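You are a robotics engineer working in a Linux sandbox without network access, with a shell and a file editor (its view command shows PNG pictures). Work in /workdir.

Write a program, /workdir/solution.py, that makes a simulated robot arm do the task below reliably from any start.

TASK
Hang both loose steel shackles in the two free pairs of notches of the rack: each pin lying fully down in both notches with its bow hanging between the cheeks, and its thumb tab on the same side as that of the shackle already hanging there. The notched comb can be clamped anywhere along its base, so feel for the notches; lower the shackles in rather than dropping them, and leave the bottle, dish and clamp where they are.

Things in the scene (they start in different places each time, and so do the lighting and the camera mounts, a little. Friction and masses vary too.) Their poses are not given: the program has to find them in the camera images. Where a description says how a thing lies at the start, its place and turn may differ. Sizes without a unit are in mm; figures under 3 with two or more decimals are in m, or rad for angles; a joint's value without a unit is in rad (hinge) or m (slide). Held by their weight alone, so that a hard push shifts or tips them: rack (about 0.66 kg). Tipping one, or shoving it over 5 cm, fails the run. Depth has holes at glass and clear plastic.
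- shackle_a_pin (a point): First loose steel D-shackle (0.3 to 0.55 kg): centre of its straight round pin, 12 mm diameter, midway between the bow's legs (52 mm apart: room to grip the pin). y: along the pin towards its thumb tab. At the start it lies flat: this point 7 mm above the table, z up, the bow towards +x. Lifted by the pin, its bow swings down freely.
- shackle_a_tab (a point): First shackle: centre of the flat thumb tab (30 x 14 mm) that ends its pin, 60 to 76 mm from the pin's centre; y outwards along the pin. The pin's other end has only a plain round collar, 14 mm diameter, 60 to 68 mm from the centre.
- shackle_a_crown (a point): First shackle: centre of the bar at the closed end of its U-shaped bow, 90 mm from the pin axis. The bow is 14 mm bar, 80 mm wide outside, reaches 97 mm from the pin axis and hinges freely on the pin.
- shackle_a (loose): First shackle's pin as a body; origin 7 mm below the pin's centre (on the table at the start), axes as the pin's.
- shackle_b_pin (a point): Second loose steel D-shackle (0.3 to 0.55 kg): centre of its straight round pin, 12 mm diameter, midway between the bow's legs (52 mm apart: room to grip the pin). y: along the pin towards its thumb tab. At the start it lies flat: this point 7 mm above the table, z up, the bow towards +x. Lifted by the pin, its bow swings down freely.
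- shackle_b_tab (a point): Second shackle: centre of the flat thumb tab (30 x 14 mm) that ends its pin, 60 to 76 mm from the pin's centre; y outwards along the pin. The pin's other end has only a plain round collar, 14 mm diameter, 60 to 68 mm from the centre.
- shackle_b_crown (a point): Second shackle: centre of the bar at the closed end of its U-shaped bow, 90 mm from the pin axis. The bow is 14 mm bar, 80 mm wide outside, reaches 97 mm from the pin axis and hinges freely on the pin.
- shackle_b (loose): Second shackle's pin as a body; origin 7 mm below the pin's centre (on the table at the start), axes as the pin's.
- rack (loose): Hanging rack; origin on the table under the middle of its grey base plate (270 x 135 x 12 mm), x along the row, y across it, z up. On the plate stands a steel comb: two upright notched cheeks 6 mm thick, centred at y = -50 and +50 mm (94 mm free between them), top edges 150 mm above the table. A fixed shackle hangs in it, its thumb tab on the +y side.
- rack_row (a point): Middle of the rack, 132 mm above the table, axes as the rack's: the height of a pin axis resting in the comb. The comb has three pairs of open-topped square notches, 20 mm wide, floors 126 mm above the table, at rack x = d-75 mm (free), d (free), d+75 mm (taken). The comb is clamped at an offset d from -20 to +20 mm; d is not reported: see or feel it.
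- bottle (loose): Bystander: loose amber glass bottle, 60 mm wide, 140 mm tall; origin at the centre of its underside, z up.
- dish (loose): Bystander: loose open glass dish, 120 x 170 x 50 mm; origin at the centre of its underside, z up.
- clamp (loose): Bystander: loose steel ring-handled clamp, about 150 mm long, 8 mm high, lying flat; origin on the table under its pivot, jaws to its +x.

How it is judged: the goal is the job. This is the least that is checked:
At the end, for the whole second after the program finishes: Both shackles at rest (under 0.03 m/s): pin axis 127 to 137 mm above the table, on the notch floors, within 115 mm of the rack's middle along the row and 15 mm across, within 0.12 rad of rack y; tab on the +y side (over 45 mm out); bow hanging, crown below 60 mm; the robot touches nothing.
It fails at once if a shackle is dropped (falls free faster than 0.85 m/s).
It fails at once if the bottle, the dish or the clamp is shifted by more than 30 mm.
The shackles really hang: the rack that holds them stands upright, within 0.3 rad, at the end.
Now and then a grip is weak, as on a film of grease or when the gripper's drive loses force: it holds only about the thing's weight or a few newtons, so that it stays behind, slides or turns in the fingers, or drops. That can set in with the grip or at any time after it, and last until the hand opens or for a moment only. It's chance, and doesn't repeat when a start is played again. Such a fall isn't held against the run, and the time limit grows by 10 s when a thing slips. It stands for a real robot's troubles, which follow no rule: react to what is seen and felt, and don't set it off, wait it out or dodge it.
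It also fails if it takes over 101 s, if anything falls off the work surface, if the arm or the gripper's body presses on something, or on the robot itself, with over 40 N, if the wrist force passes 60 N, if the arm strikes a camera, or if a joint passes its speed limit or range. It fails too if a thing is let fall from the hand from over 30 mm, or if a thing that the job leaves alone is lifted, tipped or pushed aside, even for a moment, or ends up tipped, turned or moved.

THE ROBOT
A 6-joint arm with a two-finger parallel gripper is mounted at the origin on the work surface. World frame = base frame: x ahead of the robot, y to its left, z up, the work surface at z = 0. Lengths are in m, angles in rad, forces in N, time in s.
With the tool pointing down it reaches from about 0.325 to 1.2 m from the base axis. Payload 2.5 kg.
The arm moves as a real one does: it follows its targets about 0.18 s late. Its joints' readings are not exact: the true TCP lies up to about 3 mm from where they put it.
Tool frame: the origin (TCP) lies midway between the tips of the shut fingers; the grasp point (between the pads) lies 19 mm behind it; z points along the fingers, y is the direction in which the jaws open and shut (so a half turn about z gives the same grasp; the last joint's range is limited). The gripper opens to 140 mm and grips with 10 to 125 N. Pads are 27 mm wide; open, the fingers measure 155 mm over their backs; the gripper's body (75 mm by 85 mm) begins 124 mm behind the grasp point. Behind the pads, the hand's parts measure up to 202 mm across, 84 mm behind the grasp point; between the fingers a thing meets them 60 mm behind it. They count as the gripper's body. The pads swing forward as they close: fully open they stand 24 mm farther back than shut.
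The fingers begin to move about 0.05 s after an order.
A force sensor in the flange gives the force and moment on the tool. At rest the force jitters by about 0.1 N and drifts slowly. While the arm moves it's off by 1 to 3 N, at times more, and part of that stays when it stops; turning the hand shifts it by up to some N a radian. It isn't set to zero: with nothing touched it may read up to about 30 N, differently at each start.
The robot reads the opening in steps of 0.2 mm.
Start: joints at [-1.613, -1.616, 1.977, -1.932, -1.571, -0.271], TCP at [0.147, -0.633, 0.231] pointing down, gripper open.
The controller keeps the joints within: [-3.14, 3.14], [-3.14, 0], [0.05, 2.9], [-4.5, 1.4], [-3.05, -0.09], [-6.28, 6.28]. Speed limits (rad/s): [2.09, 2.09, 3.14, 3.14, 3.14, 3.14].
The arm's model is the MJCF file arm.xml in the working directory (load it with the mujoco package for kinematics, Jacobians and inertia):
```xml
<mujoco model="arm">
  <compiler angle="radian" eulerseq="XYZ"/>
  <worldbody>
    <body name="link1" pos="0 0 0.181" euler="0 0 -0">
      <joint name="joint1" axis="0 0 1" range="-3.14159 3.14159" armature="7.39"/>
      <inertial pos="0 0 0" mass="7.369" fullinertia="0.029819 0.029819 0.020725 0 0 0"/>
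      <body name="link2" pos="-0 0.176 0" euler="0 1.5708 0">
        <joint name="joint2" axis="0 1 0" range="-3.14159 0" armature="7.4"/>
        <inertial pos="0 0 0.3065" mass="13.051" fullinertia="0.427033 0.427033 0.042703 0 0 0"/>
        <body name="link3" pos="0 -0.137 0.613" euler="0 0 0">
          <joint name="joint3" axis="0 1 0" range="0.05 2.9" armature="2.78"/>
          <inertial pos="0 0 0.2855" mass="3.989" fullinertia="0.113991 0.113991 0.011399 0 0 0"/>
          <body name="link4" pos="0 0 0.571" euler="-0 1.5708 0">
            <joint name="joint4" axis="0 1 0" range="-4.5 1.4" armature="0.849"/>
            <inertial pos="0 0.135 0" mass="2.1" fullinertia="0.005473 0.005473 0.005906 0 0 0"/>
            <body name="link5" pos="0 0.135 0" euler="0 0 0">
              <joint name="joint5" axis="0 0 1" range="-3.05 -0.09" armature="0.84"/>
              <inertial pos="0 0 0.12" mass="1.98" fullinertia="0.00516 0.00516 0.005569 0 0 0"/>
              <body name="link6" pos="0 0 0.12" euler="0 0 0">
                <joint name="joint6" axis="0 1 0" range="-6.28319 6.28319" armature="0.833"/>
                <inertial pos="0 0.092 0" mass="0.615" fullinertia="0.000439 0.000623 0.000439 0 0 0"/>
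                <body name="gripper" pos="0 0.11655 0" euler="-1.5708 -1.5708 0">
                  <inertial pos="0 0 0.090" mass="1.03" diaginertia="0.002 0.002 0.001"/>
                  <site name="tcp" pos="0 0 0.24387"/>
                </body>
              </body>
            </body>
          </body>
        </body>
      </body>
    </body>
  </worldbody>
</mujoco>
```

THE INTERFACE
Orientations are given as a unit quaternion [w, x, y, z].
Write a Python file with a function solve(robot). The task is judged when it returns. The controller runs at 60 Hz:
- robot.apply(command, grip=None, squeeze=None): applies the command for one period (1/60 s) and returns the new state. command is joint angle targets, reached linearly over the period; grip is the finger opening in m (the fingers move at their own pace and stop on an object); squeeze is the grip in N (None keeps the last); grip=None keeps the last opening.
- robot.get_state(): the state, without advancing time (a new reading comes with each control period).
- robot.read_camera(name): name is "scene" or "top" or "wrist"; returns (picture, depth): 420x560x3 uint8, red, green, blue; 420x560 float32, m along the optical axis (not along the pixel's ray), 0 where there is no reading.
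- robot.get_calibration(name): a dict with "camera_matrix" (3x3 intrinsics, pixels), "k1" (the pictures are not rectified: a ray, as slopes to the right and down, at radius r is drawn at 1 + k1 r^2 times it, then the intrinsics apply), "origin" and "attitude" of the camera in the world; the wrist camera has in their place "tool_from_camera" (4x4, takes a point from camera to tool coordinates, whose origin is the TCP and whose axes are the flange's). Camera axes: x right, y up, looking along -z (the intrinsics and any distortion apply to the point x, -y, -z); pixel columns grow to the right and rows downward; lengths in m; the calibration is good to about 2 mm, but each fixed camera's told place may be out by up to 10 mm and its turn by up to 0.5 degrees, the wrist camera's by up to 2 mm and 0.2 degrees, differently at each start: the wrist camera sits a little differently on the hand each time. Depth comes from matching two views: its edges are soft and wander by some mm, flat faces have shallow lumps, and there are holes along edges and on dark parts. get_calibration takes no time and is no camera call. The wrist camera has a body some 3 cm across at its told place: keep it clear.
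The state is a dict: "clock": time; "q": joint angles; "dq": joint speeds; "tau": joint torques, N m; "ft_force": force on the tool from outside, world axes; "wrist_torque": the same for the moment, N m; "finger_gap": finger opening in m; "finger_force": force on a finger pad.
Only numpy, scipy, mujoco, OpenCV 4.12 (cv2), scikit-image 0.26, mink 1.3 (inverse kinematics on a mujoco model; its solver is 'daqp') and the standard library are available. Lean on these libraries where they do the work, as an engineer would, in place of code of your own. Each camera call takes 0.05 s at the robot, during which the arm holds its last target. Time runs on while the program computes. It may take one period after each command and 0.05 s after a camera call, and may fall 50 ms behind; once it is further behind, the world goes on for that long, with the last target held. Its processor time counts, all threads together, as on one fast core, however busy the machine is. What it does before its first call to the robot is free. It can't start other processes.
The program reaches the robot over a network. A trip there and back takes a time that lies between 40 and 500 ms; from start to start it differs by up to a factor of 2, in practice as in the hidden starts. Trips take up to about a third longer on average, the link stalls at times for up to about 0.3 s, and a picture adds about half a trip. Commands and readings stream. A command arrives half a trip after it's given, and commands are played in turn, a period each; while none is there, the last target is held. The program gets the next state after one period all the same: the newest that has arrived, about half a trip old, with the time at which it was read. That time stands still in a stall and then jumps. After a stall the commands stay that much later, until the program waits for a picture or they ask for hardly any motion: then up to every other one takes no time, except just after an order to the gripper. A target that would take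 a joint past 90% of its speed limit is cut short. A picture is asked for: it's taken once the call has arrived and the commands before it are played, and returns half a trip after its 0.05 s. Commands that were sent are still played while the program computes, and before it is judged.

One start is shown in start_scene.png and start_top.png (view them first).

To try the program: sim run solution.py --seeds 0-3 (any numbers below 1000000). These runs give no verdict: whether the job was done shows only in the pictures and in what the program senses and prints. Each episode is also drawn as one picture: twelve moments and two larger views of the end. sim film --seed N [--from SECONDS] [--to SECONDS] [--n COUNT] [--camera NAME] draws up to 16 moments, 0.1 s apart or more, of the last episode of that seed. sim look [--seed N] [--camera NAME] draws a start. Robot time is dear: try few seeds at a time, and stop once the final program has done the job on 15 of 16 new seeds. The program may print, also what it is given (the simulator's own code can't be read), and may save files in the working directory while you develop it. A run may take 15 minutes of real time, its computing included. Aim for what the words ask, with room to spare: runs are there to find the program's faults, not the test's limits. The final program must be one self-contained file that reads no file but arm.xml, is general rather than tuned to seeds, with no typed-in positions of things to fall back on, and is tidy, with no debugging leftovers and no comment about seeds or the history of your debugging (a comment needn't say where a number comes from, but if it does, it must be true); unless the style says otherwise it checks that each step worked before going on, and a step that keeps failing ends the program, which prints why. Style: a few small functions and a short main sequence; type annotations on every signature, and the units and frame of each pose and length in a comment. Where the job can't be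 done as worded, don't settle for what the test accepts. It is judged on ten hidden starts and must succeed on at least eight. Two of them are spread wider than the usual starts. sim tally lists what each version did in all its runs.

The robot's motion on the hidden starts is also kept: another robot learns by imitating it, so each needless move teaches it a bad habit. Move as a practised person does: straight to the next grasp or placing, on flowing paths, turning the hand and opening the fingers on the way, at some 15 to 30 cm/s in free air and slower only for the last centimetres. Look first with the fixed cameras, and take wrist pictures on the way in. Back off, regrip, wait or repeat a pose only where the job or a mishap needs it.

```bash
cd /workdir; ls -la; sim --help; sim run --help; nproc; python -V
```

View /workdir/start_scene.png

View /workdir/start_top.png

```text
total 560
drwxr-xr-x  3 agent agent   4096 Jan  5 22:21 .
drwxr-xr-x 23 root  root    4096 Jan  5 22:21 ..
-rw-r--r--  1 agent agent   1916 Jan  1  1970 arm.xml
drwxr-xr-x  2 agent agent   4096 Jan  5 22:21 pics
-rw-r--r--  1 agent agent 289050 Jan  1  1970 start_scene.png
-rw-r--r--  1 agent agent 265233 Jan  1  1970 start_top.png
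usage: sim [-h] {run,look,film,tally} ...

positional arguments:
  {run,look,film,tally}

options:
  -h, --help            show this help message and exit
usage: sim run [-h] [--seeds SEEDS] [--film] program

positional arguments:
  program

options:
  -h, --help     show this help message and exit
  --seeds SEEDS
  --film
4
Python 3.13.15
```

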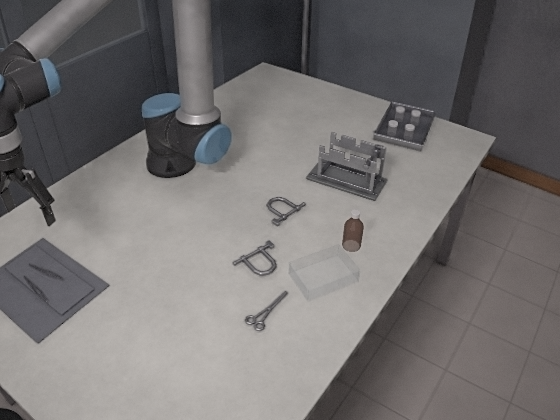

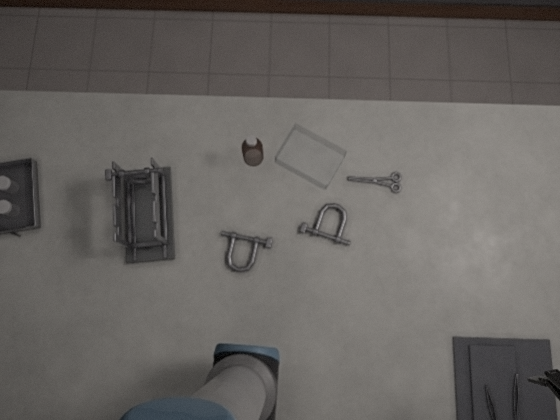

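```bash
cd /workdir; sim look --help; sim film --help; mkdir -p dev; cat > dev/probe.py <<'E'
import pickle, time, numpy as np
def solve(robot):
    d={'state':robot.get_state()}
    for n in ('top','scene','wrist'):
        d[n]=(robot.get_calibration(n),[robot.read_camera(n) for _ in range(2)])
        print(n,d[n][0],robot.get_state()['clock'])
    print(d['state'])
    name='dev/p_%d.pkl'%time.time_ns()
    pickle.dump(d,open(name,'wb')); print(name)
E
time sim run dev/probe.py --seeds 0-1; ls dev pics; for s in 2 3; do sim look --seed $s; done
```

```text
usage: sim look [-h] [--seed SEED] [--camera CAMERA]

options:
  -h, --help       show this help message and exit
  --seed SEED
  --camera CAMERA
usage: sim film [-h] [--seed SEED] [--from START] [--to STOP] [--n N]
                [--camera CAMERA]

options:
  -h, --help       show this help message and exit
  --seed SEED
  --from START
  --to STOP
  --n N
  --camera CAMERA
seed 0: ran (2.5 s)
  peaks (forces smoothed over 0.04 s; joint_speed as a share of its limit): {'wrist_N': 0.03, 'joint_speed': 0.0}
  printed:
    top {'camera_matrix': array([[448.15325612,   0.        , 272.16444402],
           [  0.        , 448.15325612, 210.9568783 ],
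           [  0.        ,   0.        ,   1.        ]]), 'k1': -0.0043053531767598885, 'origin': array([ 0.34262281, -0.05619337,  1.23362467]), 'attitude': array([ 0.71016195,  0.07357053, -0.07440124, -0.69621968])} 0.3667
    scene {'camera_matrix': array([[501.77087361,   0.        , 288.72857263],
           [  0.        , 501.77087361, 209.47286532],
           [  0.        ,   0.        ,   1.        ]]), 'k1': -0.14886437933953803, 'origin': array([ 1.25767987, -1.0492808 ,  1.11789533]), 'attitude': array([0.86485248, 0.40348389, 0.12438292, 0.2715876 ])} 0.775
    wrist {'camera_matrix': array([[446.3957156 ,   0.        , 277.85231673],
           [  0.        , 446.3957156 , 209.65963472],
           [  0.        ,   0.        ,   1.        ]]), 'k1': -0.03346909996120375, 'tool_from_camera': array([[-1.27014177e-04,  9.77926074e-01,  2.08951135e-01,
             7.03746819e-02],
           [ 9.99999991e-01,  1.14257848e-04,  7.31197124e-05,
            -9.86560404e-03],
           [ 4.76313663e-05,  2.08951142e-01, -9.77926080e-01,
            -2.24278977e-01],
           [ 0.00000000e+00,  0.00000000e+00,  0.00000000e+00,
             1.00000000e+00]])} 1.1333
    {'clock': 0.0, 'q': array([-1.61300877, -1.61630468,  1.97741654, -1.93189676, -1.57079996,
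           -0.27102251]), 'dq': array([ 5.02455760e-04, -1.55536194e-04, -8.94047755e-04, -2.82205093e-04,
           -6.27223750e-04, -1.89891963e-05]), 'tau': array([ 2.37238617e-02, -4.00850651e+01, -4.47265202e+01, -4.29702361e+00,
           -3.82080138e-03,  8.82465011e-03]), 'ft_force': array([  4.80360703,   9.19126365, -15.39273351]), 'wrist_torque': array([ 0.32343334, -0.01647806,  0.09220312]), 'finger_force': 0.0, 'finger_gap': 0.13992}
    dev/p_1799187774776275586.pkl
seed 1: ran (2.83 s)
  peaks (forces smoothed over 0.04 s; joint_speed as a share of its limit): {'wrist_N': 0.03, 'joint_speed': 0.0}
  printed:
    top {'camera_matrix': array([[448.15325612,   0.        , 272.16444402],
           [  0.        , 448.15325612, 210.9568783 ],
           [  0.        ,   0.        ,   1.        ]]), 'k1': -0.0043053531767598885, 'origin': array([ 0.33703526, -0.03400746,  1.21233641]), 'attitude': array([-0.66062008, -0.0735604 ,  0.07972315,  0.74284197])} 0.4417
    scene {'camera_matrix': array([[501.77087361,   0.        , 288.72857263],
           [  0.        , 501.77087361, 209.47286532],
           [  0.        ,   0.        ,   1.        ]]), 'k1': -0.14886437933953803, 'origin': array([ 1.24356118, -1.02736434,  1.11450254]), 'attitude': array([0.87496743, 0.39173068, 0.12234151, 0.25692729])} 0.9417
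    wrist {'camera_matrix': array([[446.3957156 ,   0.        , 277.85231673],
           [  0.        , 446.3957156 , 209.65963472],
           [  0.        ,   0.        ,   1.        ]]), 'k1': -0.03346909996120375, 'tool_from_camera': array([[-1.27014177e-04,  9.77926074e-01,  2.08951135e-01,
             7.03745923e-02],
           [ 9.99999991e-01,  1.14257848e-04,  7.31197124e-05,
            -9.86480761e-03],
           [ 4.76313663e-05,  2.08951142e-01, -9.77926080e-01,
            -2.24279197e-01],
           [ 0.00000000e+00,  0.00000000e+00,  0.00000000e+00,
             1.00000000e+00]])} 1.4667
    {'clock': 0.0, 'q': array([-1.61299825, -1.61629504,  1.97740187, -1.93190723, -1.57079698,
           -0.27099468]), 'dq': array([-4.86697768e-05,  2.32968873e-04, -7.76502179e-04,  1.63185840e-05,
            9.06386589e-04,  6.76404667e-04]), 'tau': array([ 2.85711106e-02, -4.01143764e+01, -4.47154570e+01, -4.29370408e+00,
            2.08796999e-02,  2.06990841e-02]), 'ft_force': array([ 1.35732974, -8.79172413, -3.9700184 ]), 'wrist_torque': array([ 0.03244091, -0.00376   ,  0.03528059]), 'finger_force': 0.0, 'finger_gap': 0.13992}
    dev/p_1799187775313420670.pkl
2 run
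dev:
p_1799187774776275586.pkl
p_1799187775313420670.pkl
probe.py

pics:
picture: /workdir/pics/look_1.png
picture: /workdir/pics/look_2.png

real	0m6.544s
user	0m0.028s
sys	0m0.008s
```

```bash
cd /workdir; sim run dev/probe.py --seeds 2-9 | grep -E "^seed|dev/p"; i=0; for f in $(ls dev/p_*.pkl); do mv $f dev/s$i.pkl; i=$((i+1)); done; ls dev pics; cat > dev/v.py <<'E'
import pickle,numpy as np,cv2
ims=[pickle.load(open(f'dev/s{i}.pkl','rb'))['top'][1][0][0] for i in range(9)]
cv2.imwrite('dev/a.png',np.vstack([np.hstack(ims[i:i+3]) for i in (0,3,6)])[...,::-1])
E
python dev/v.py
```

View /workdir/dev/a.png

View /workdir/pics/look_1.png

```text
seed 2: ran (2.92 s)
    dev/p_1799187791979874631.pkl
seed 3: ran (2.33 s)
    dev/p_1799187791252443991.pkl
seed 4: ran (2.33 s)
    dev/p_1799187791797082880.pkl
seed 5: ran (2.77 s)
    dev/p_1799187791907964579.pkl
seed 6: ran (2.85 s)
    dev/p_1799187798444599375.pkl
seed 7: ran (2.84 s)
    dev/p_1799187799226222164.pkl
seed 8: ran (2.45 s)
    dev/p_1799187798915300901.pkl
seed 9: ran (2.71 s)
    dev/p_1799187799057444823.pkl
dev:
probe.py
s0.pkl
s1.pkl
s2.pkl
s3.pkl
s4.pkl
s5.pkl
s6.pkl
s7.pkl
s8.pkl
s9.pkl

pics:
look_1.png
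look_2.png
```

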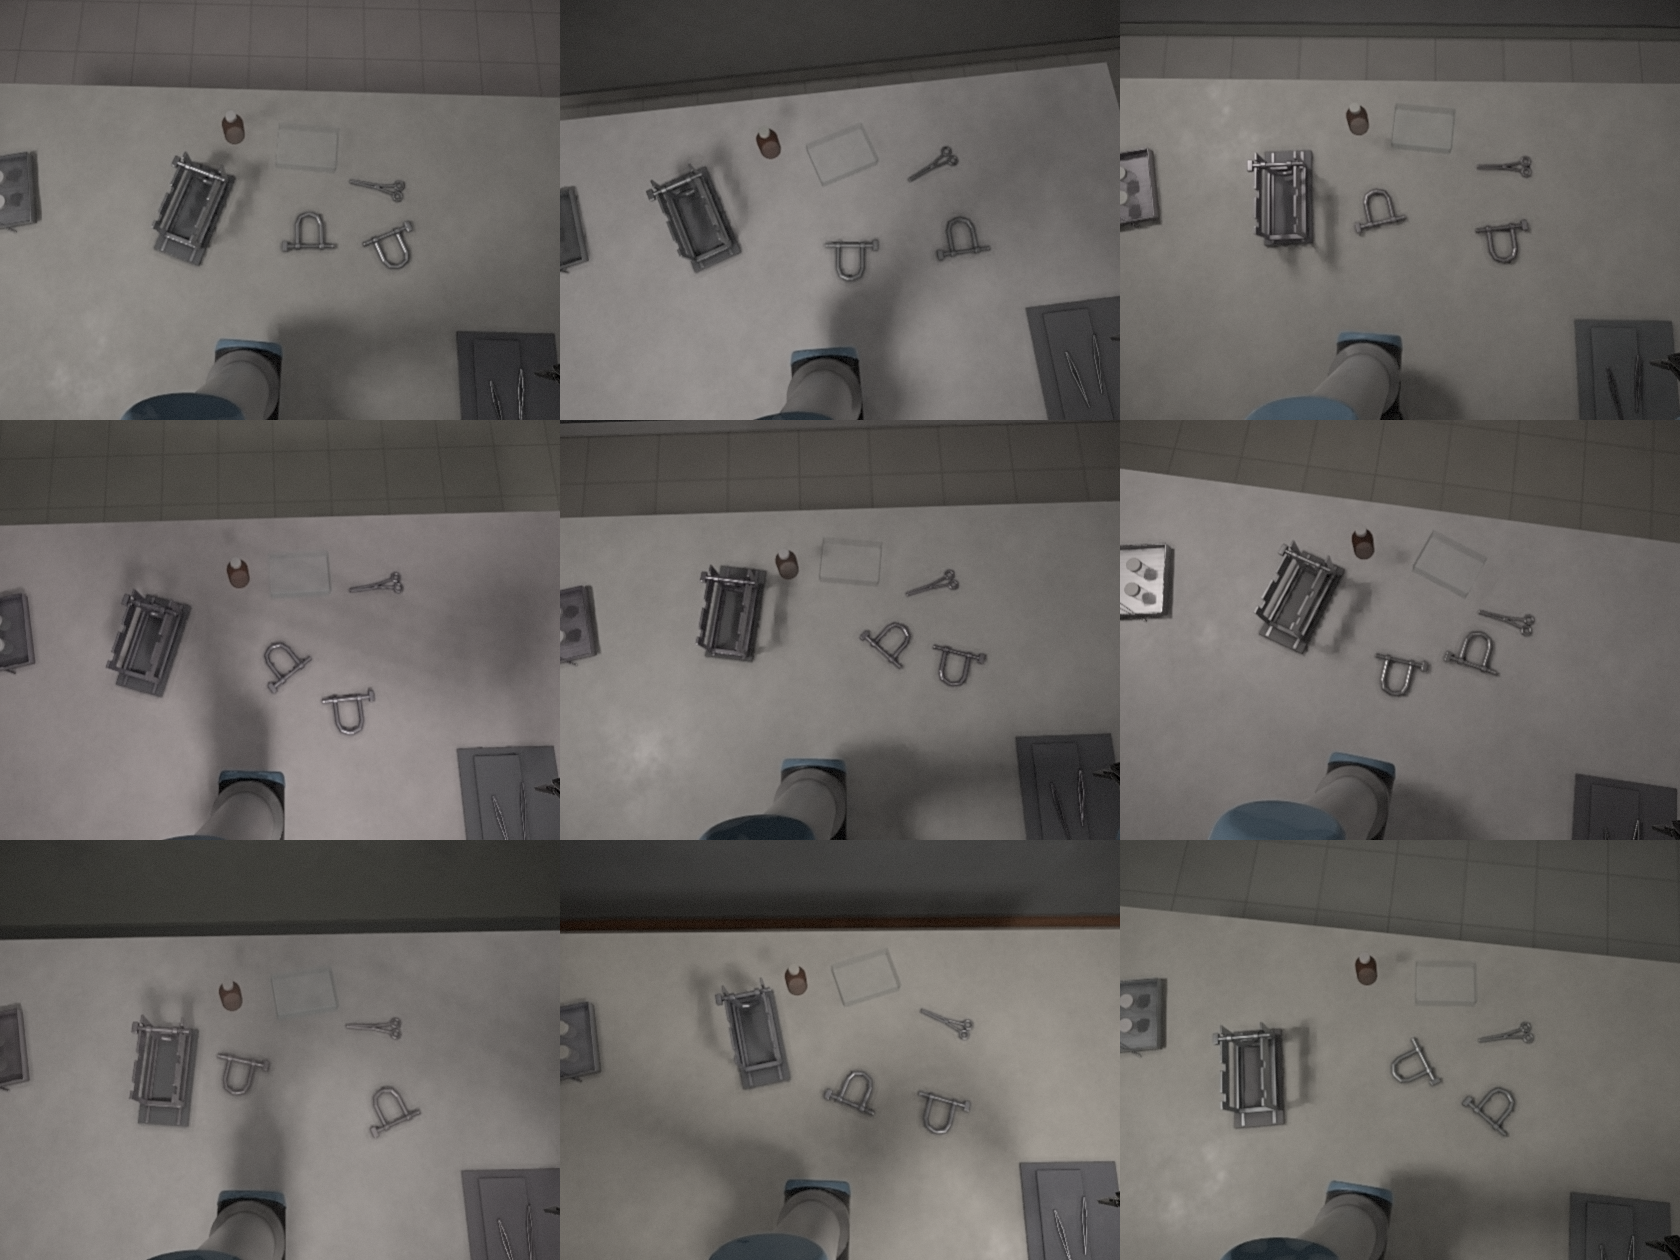

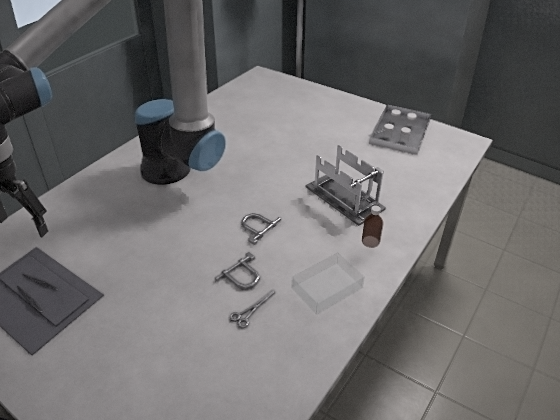

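```bash
cd /workdir; cat > dev/u.py <<'E'
import pickle,numpy as np,cv2
from scipy.spatial.transform import Rotation as Rot
def cloud(cal,depth,T=None):
    K=cal['camera_matrix'];v,u=np.mgrid[:420,:560]
    xd=(u-K[0,2])/K[0,0];yd=(v-K[1,2])/K[1,1];x,y=xd,yd
    for _ in range(8):
        s=1+cal['k1']*(x*x+y*y);x,y=xd/s,yd/s
    p=np.stack([x,-y,-np.ones_like(x)],-1)*depth[...,None]
    if T is None: R=Rot.from_quat(cal['attitude'],scalar_first=True).as_matrix();o=cal['origin']
    else: R=T[:3,:3];o=T[:3,3]
    return p@R.T+o
def col(z,lo,hi,ok):
    c=cv2.applyColorMap(np.uint8(np.clip((z-lo)/(hi-lo),0,1)*255),cv2.COLORMAP_TURBO);c[~ok]=0;return c
E
cat > dev/v.py <<'E'
from u import *
d=pickle.load(open('dev/s0.pkl','rb'))
rows=[]
for n,sl in (('top',np.s_[90:290,130:430]),('scene',np.s_[110:310,170:470])):
    im,de=d[n][1][0];P=cloud(d[n][0],de)
    rows.append(np.hstack([cv2.resize(a[sl],None,fx=2,fy=2,interpolation=0) for a in (im[...,::-1],col(P[...,2],-.02,.03,de>0),col(P[...,2],-.02,.17,de>0))]))
cv2.imwrite('dev/a.png',np.vstack(rows))
cv2.imwrite('dev/b.png',d['wrist'][1][0][0][...,::-1])
E
python dev/v.py
```

View /workdir/dev/a.png

View /workdir/dev/b.png

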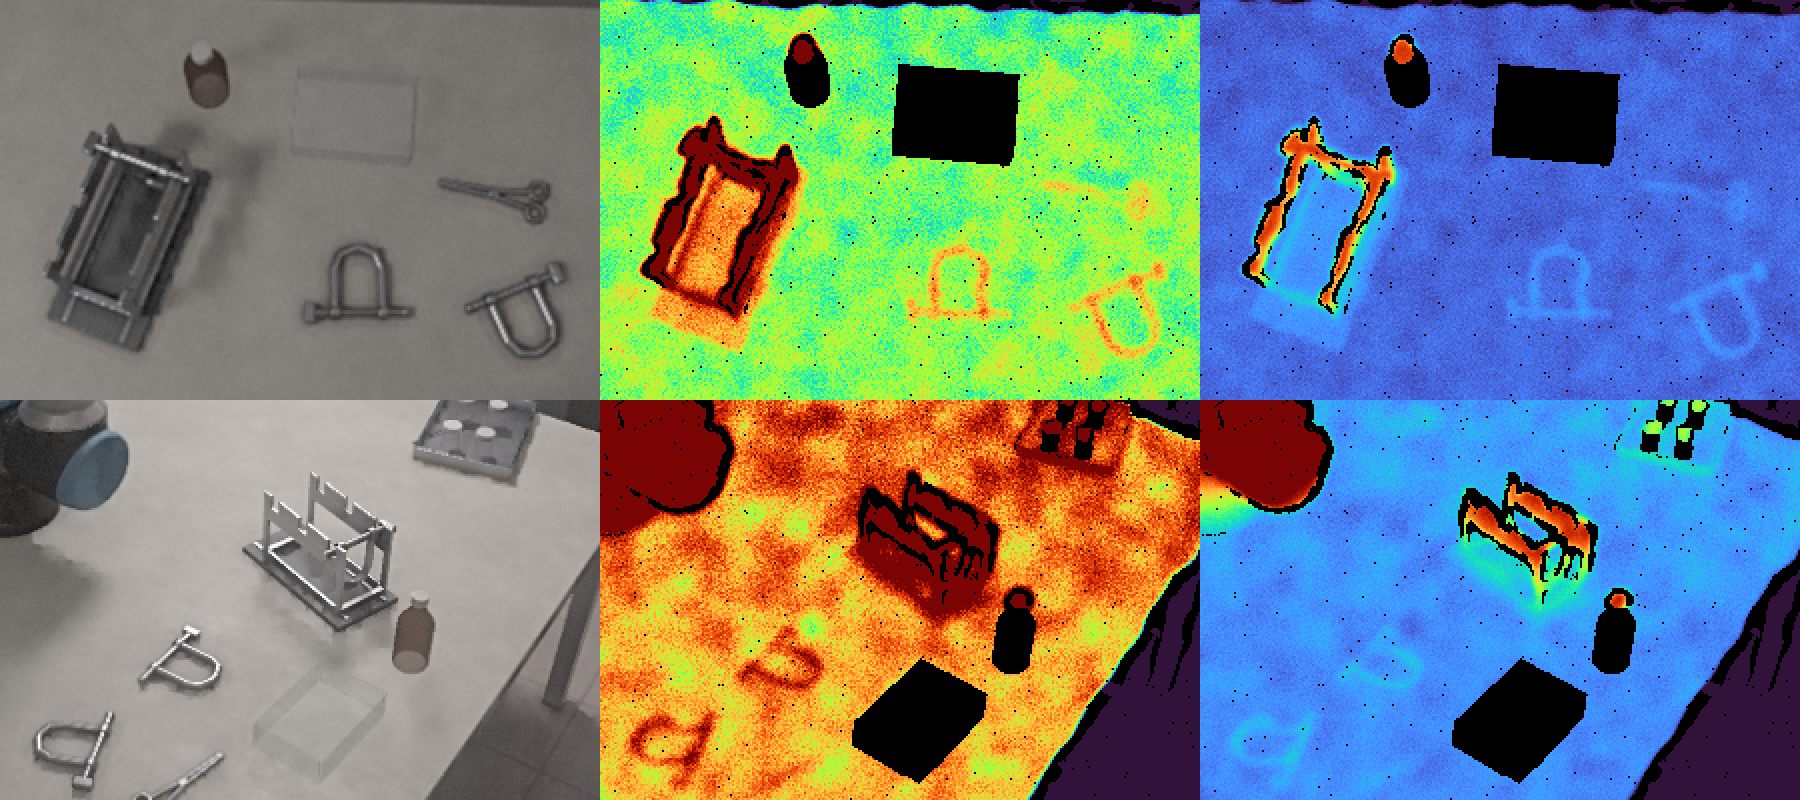

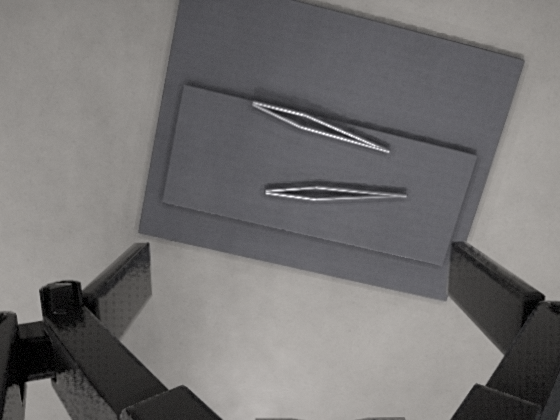

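```bash
cd /workdir; cat > dev/base.py <<'E'
from __future__ import annotations
from dataclasses import dataclass
from typing import Any, Callable
import cv2, mink, mujoco, numpy as np
from scipy import ndimage, optimize
from scipy.spatial.transform import Rotation
cv2.setNumThreads(1)
Array=np.ndarray
DT=1/60
@dataclass
class View:
    grey: Array
    depth: Array
    K: Array
    k1: float
    pose: Array
    def project(self, pts):
        c=(pts-self.pose[:3,3])@self.pose[:3,:3]
        s=c[...,:2]/c[...,2:]*[-1,1]
        s=s*(1+self.k1*(s*s).sum(-1,keepdims=True))
        return s*np.diag(self.K)[:2]+self.K[:2,2]
    def cloud(self):
        v,u=np.indices(self.depth.shape)
        d=(np.stack([u,v],-1)-self.K[:2,2])/np.diag(self.K)[:2]; s=d
        for _ in range(3): s=d/(1+self.k1*(s*s).sum(-1,keepdims=True))
        c=np.dstack([s[...,0],-s[...,1],-np.ones(u.shape)])*np.where(self.depth>0,self.depth,np.nan)[...,None]
        return c@self.pose[:3,:3].T+self.pose[:3,3]
def mkview(cal,pic,tool=None):
    if tool is None:
        T=np.eye(4);T[:3,:3]=Rotation.from_quat(cal['attitude'],scalar_first=True).as_matrix();T[:3,3]=cal['origin']
    else: T=tool@cal['tool_from_camera']
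    return View(cv2.cvtColor(pic[0],cv2.COLOR_RGB2GRAY).astype(np.float32),pic[1],cal['camera_matrix'],cal['k1'],T)
E
cat > dev/v.py <<'E'
from u import *
from base import *
out=[]
for i in range(6):
    d=pickle.load(open(f'dev/s{i}.pkl','rb'));v=mkview(d['top'][0],d['top'][1][0])
    P=v.cloud();z=P[...,2];m=np.abs(z)<.025
    A=np.c_[P[m][:,:2],np.ones(m.sum())];c=np.linalg.lstsq(A,z[m])[0];h=z-P[...,:2]@c[:2]-c[2];print(c,np.nanstd(h[m]))
    X,Y=np.meshgrid(np.arange(.2,1,.0025),np.arange(-.7,.7,.0025),indexing='ij')
    uv=v.project(np.dstack([X,Y,X*0+.007+c[2]+c[0]*X+c[1]*Y])).astype(np.float32)
    bg=cv2.medianBlur(v.grey.astype(np.uint8),21).astype(np.float32)
    f=np.abs(v.grey/bg-1)
    f=cv2.remap(f,uv,None,1);hh=cv2.remap(h.astype(np.float32),uv,None,1)
    out.append(np.hstack([col(f,0,.4,f>-1),col(np.nan_to_num(hh),-.005,.02,np.isfinite(hh))]))
cv2.imwrite('dev/a.png',np.vstack(out[:4]))
E
python dev/v.py
```

View /workdir/dev/a.png

```text
[-0.00578529 -0.00087938  0.00706707] 0.004336915863155579
[-0.00383127  0.00693393 -0.00428587] 0.004599582005206456
[-0.00437977 -0.00704739  0.00971103] 0.004135309451417878
[-0.00430387  0.00145191 -0.00265836] 0.004614625037563322
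[-0.00307567 -0.00063504 -0.00024495] 0.004644375568100898
[-0.00043265  0.00169166  0.00755709] 0.003993331565583053
```

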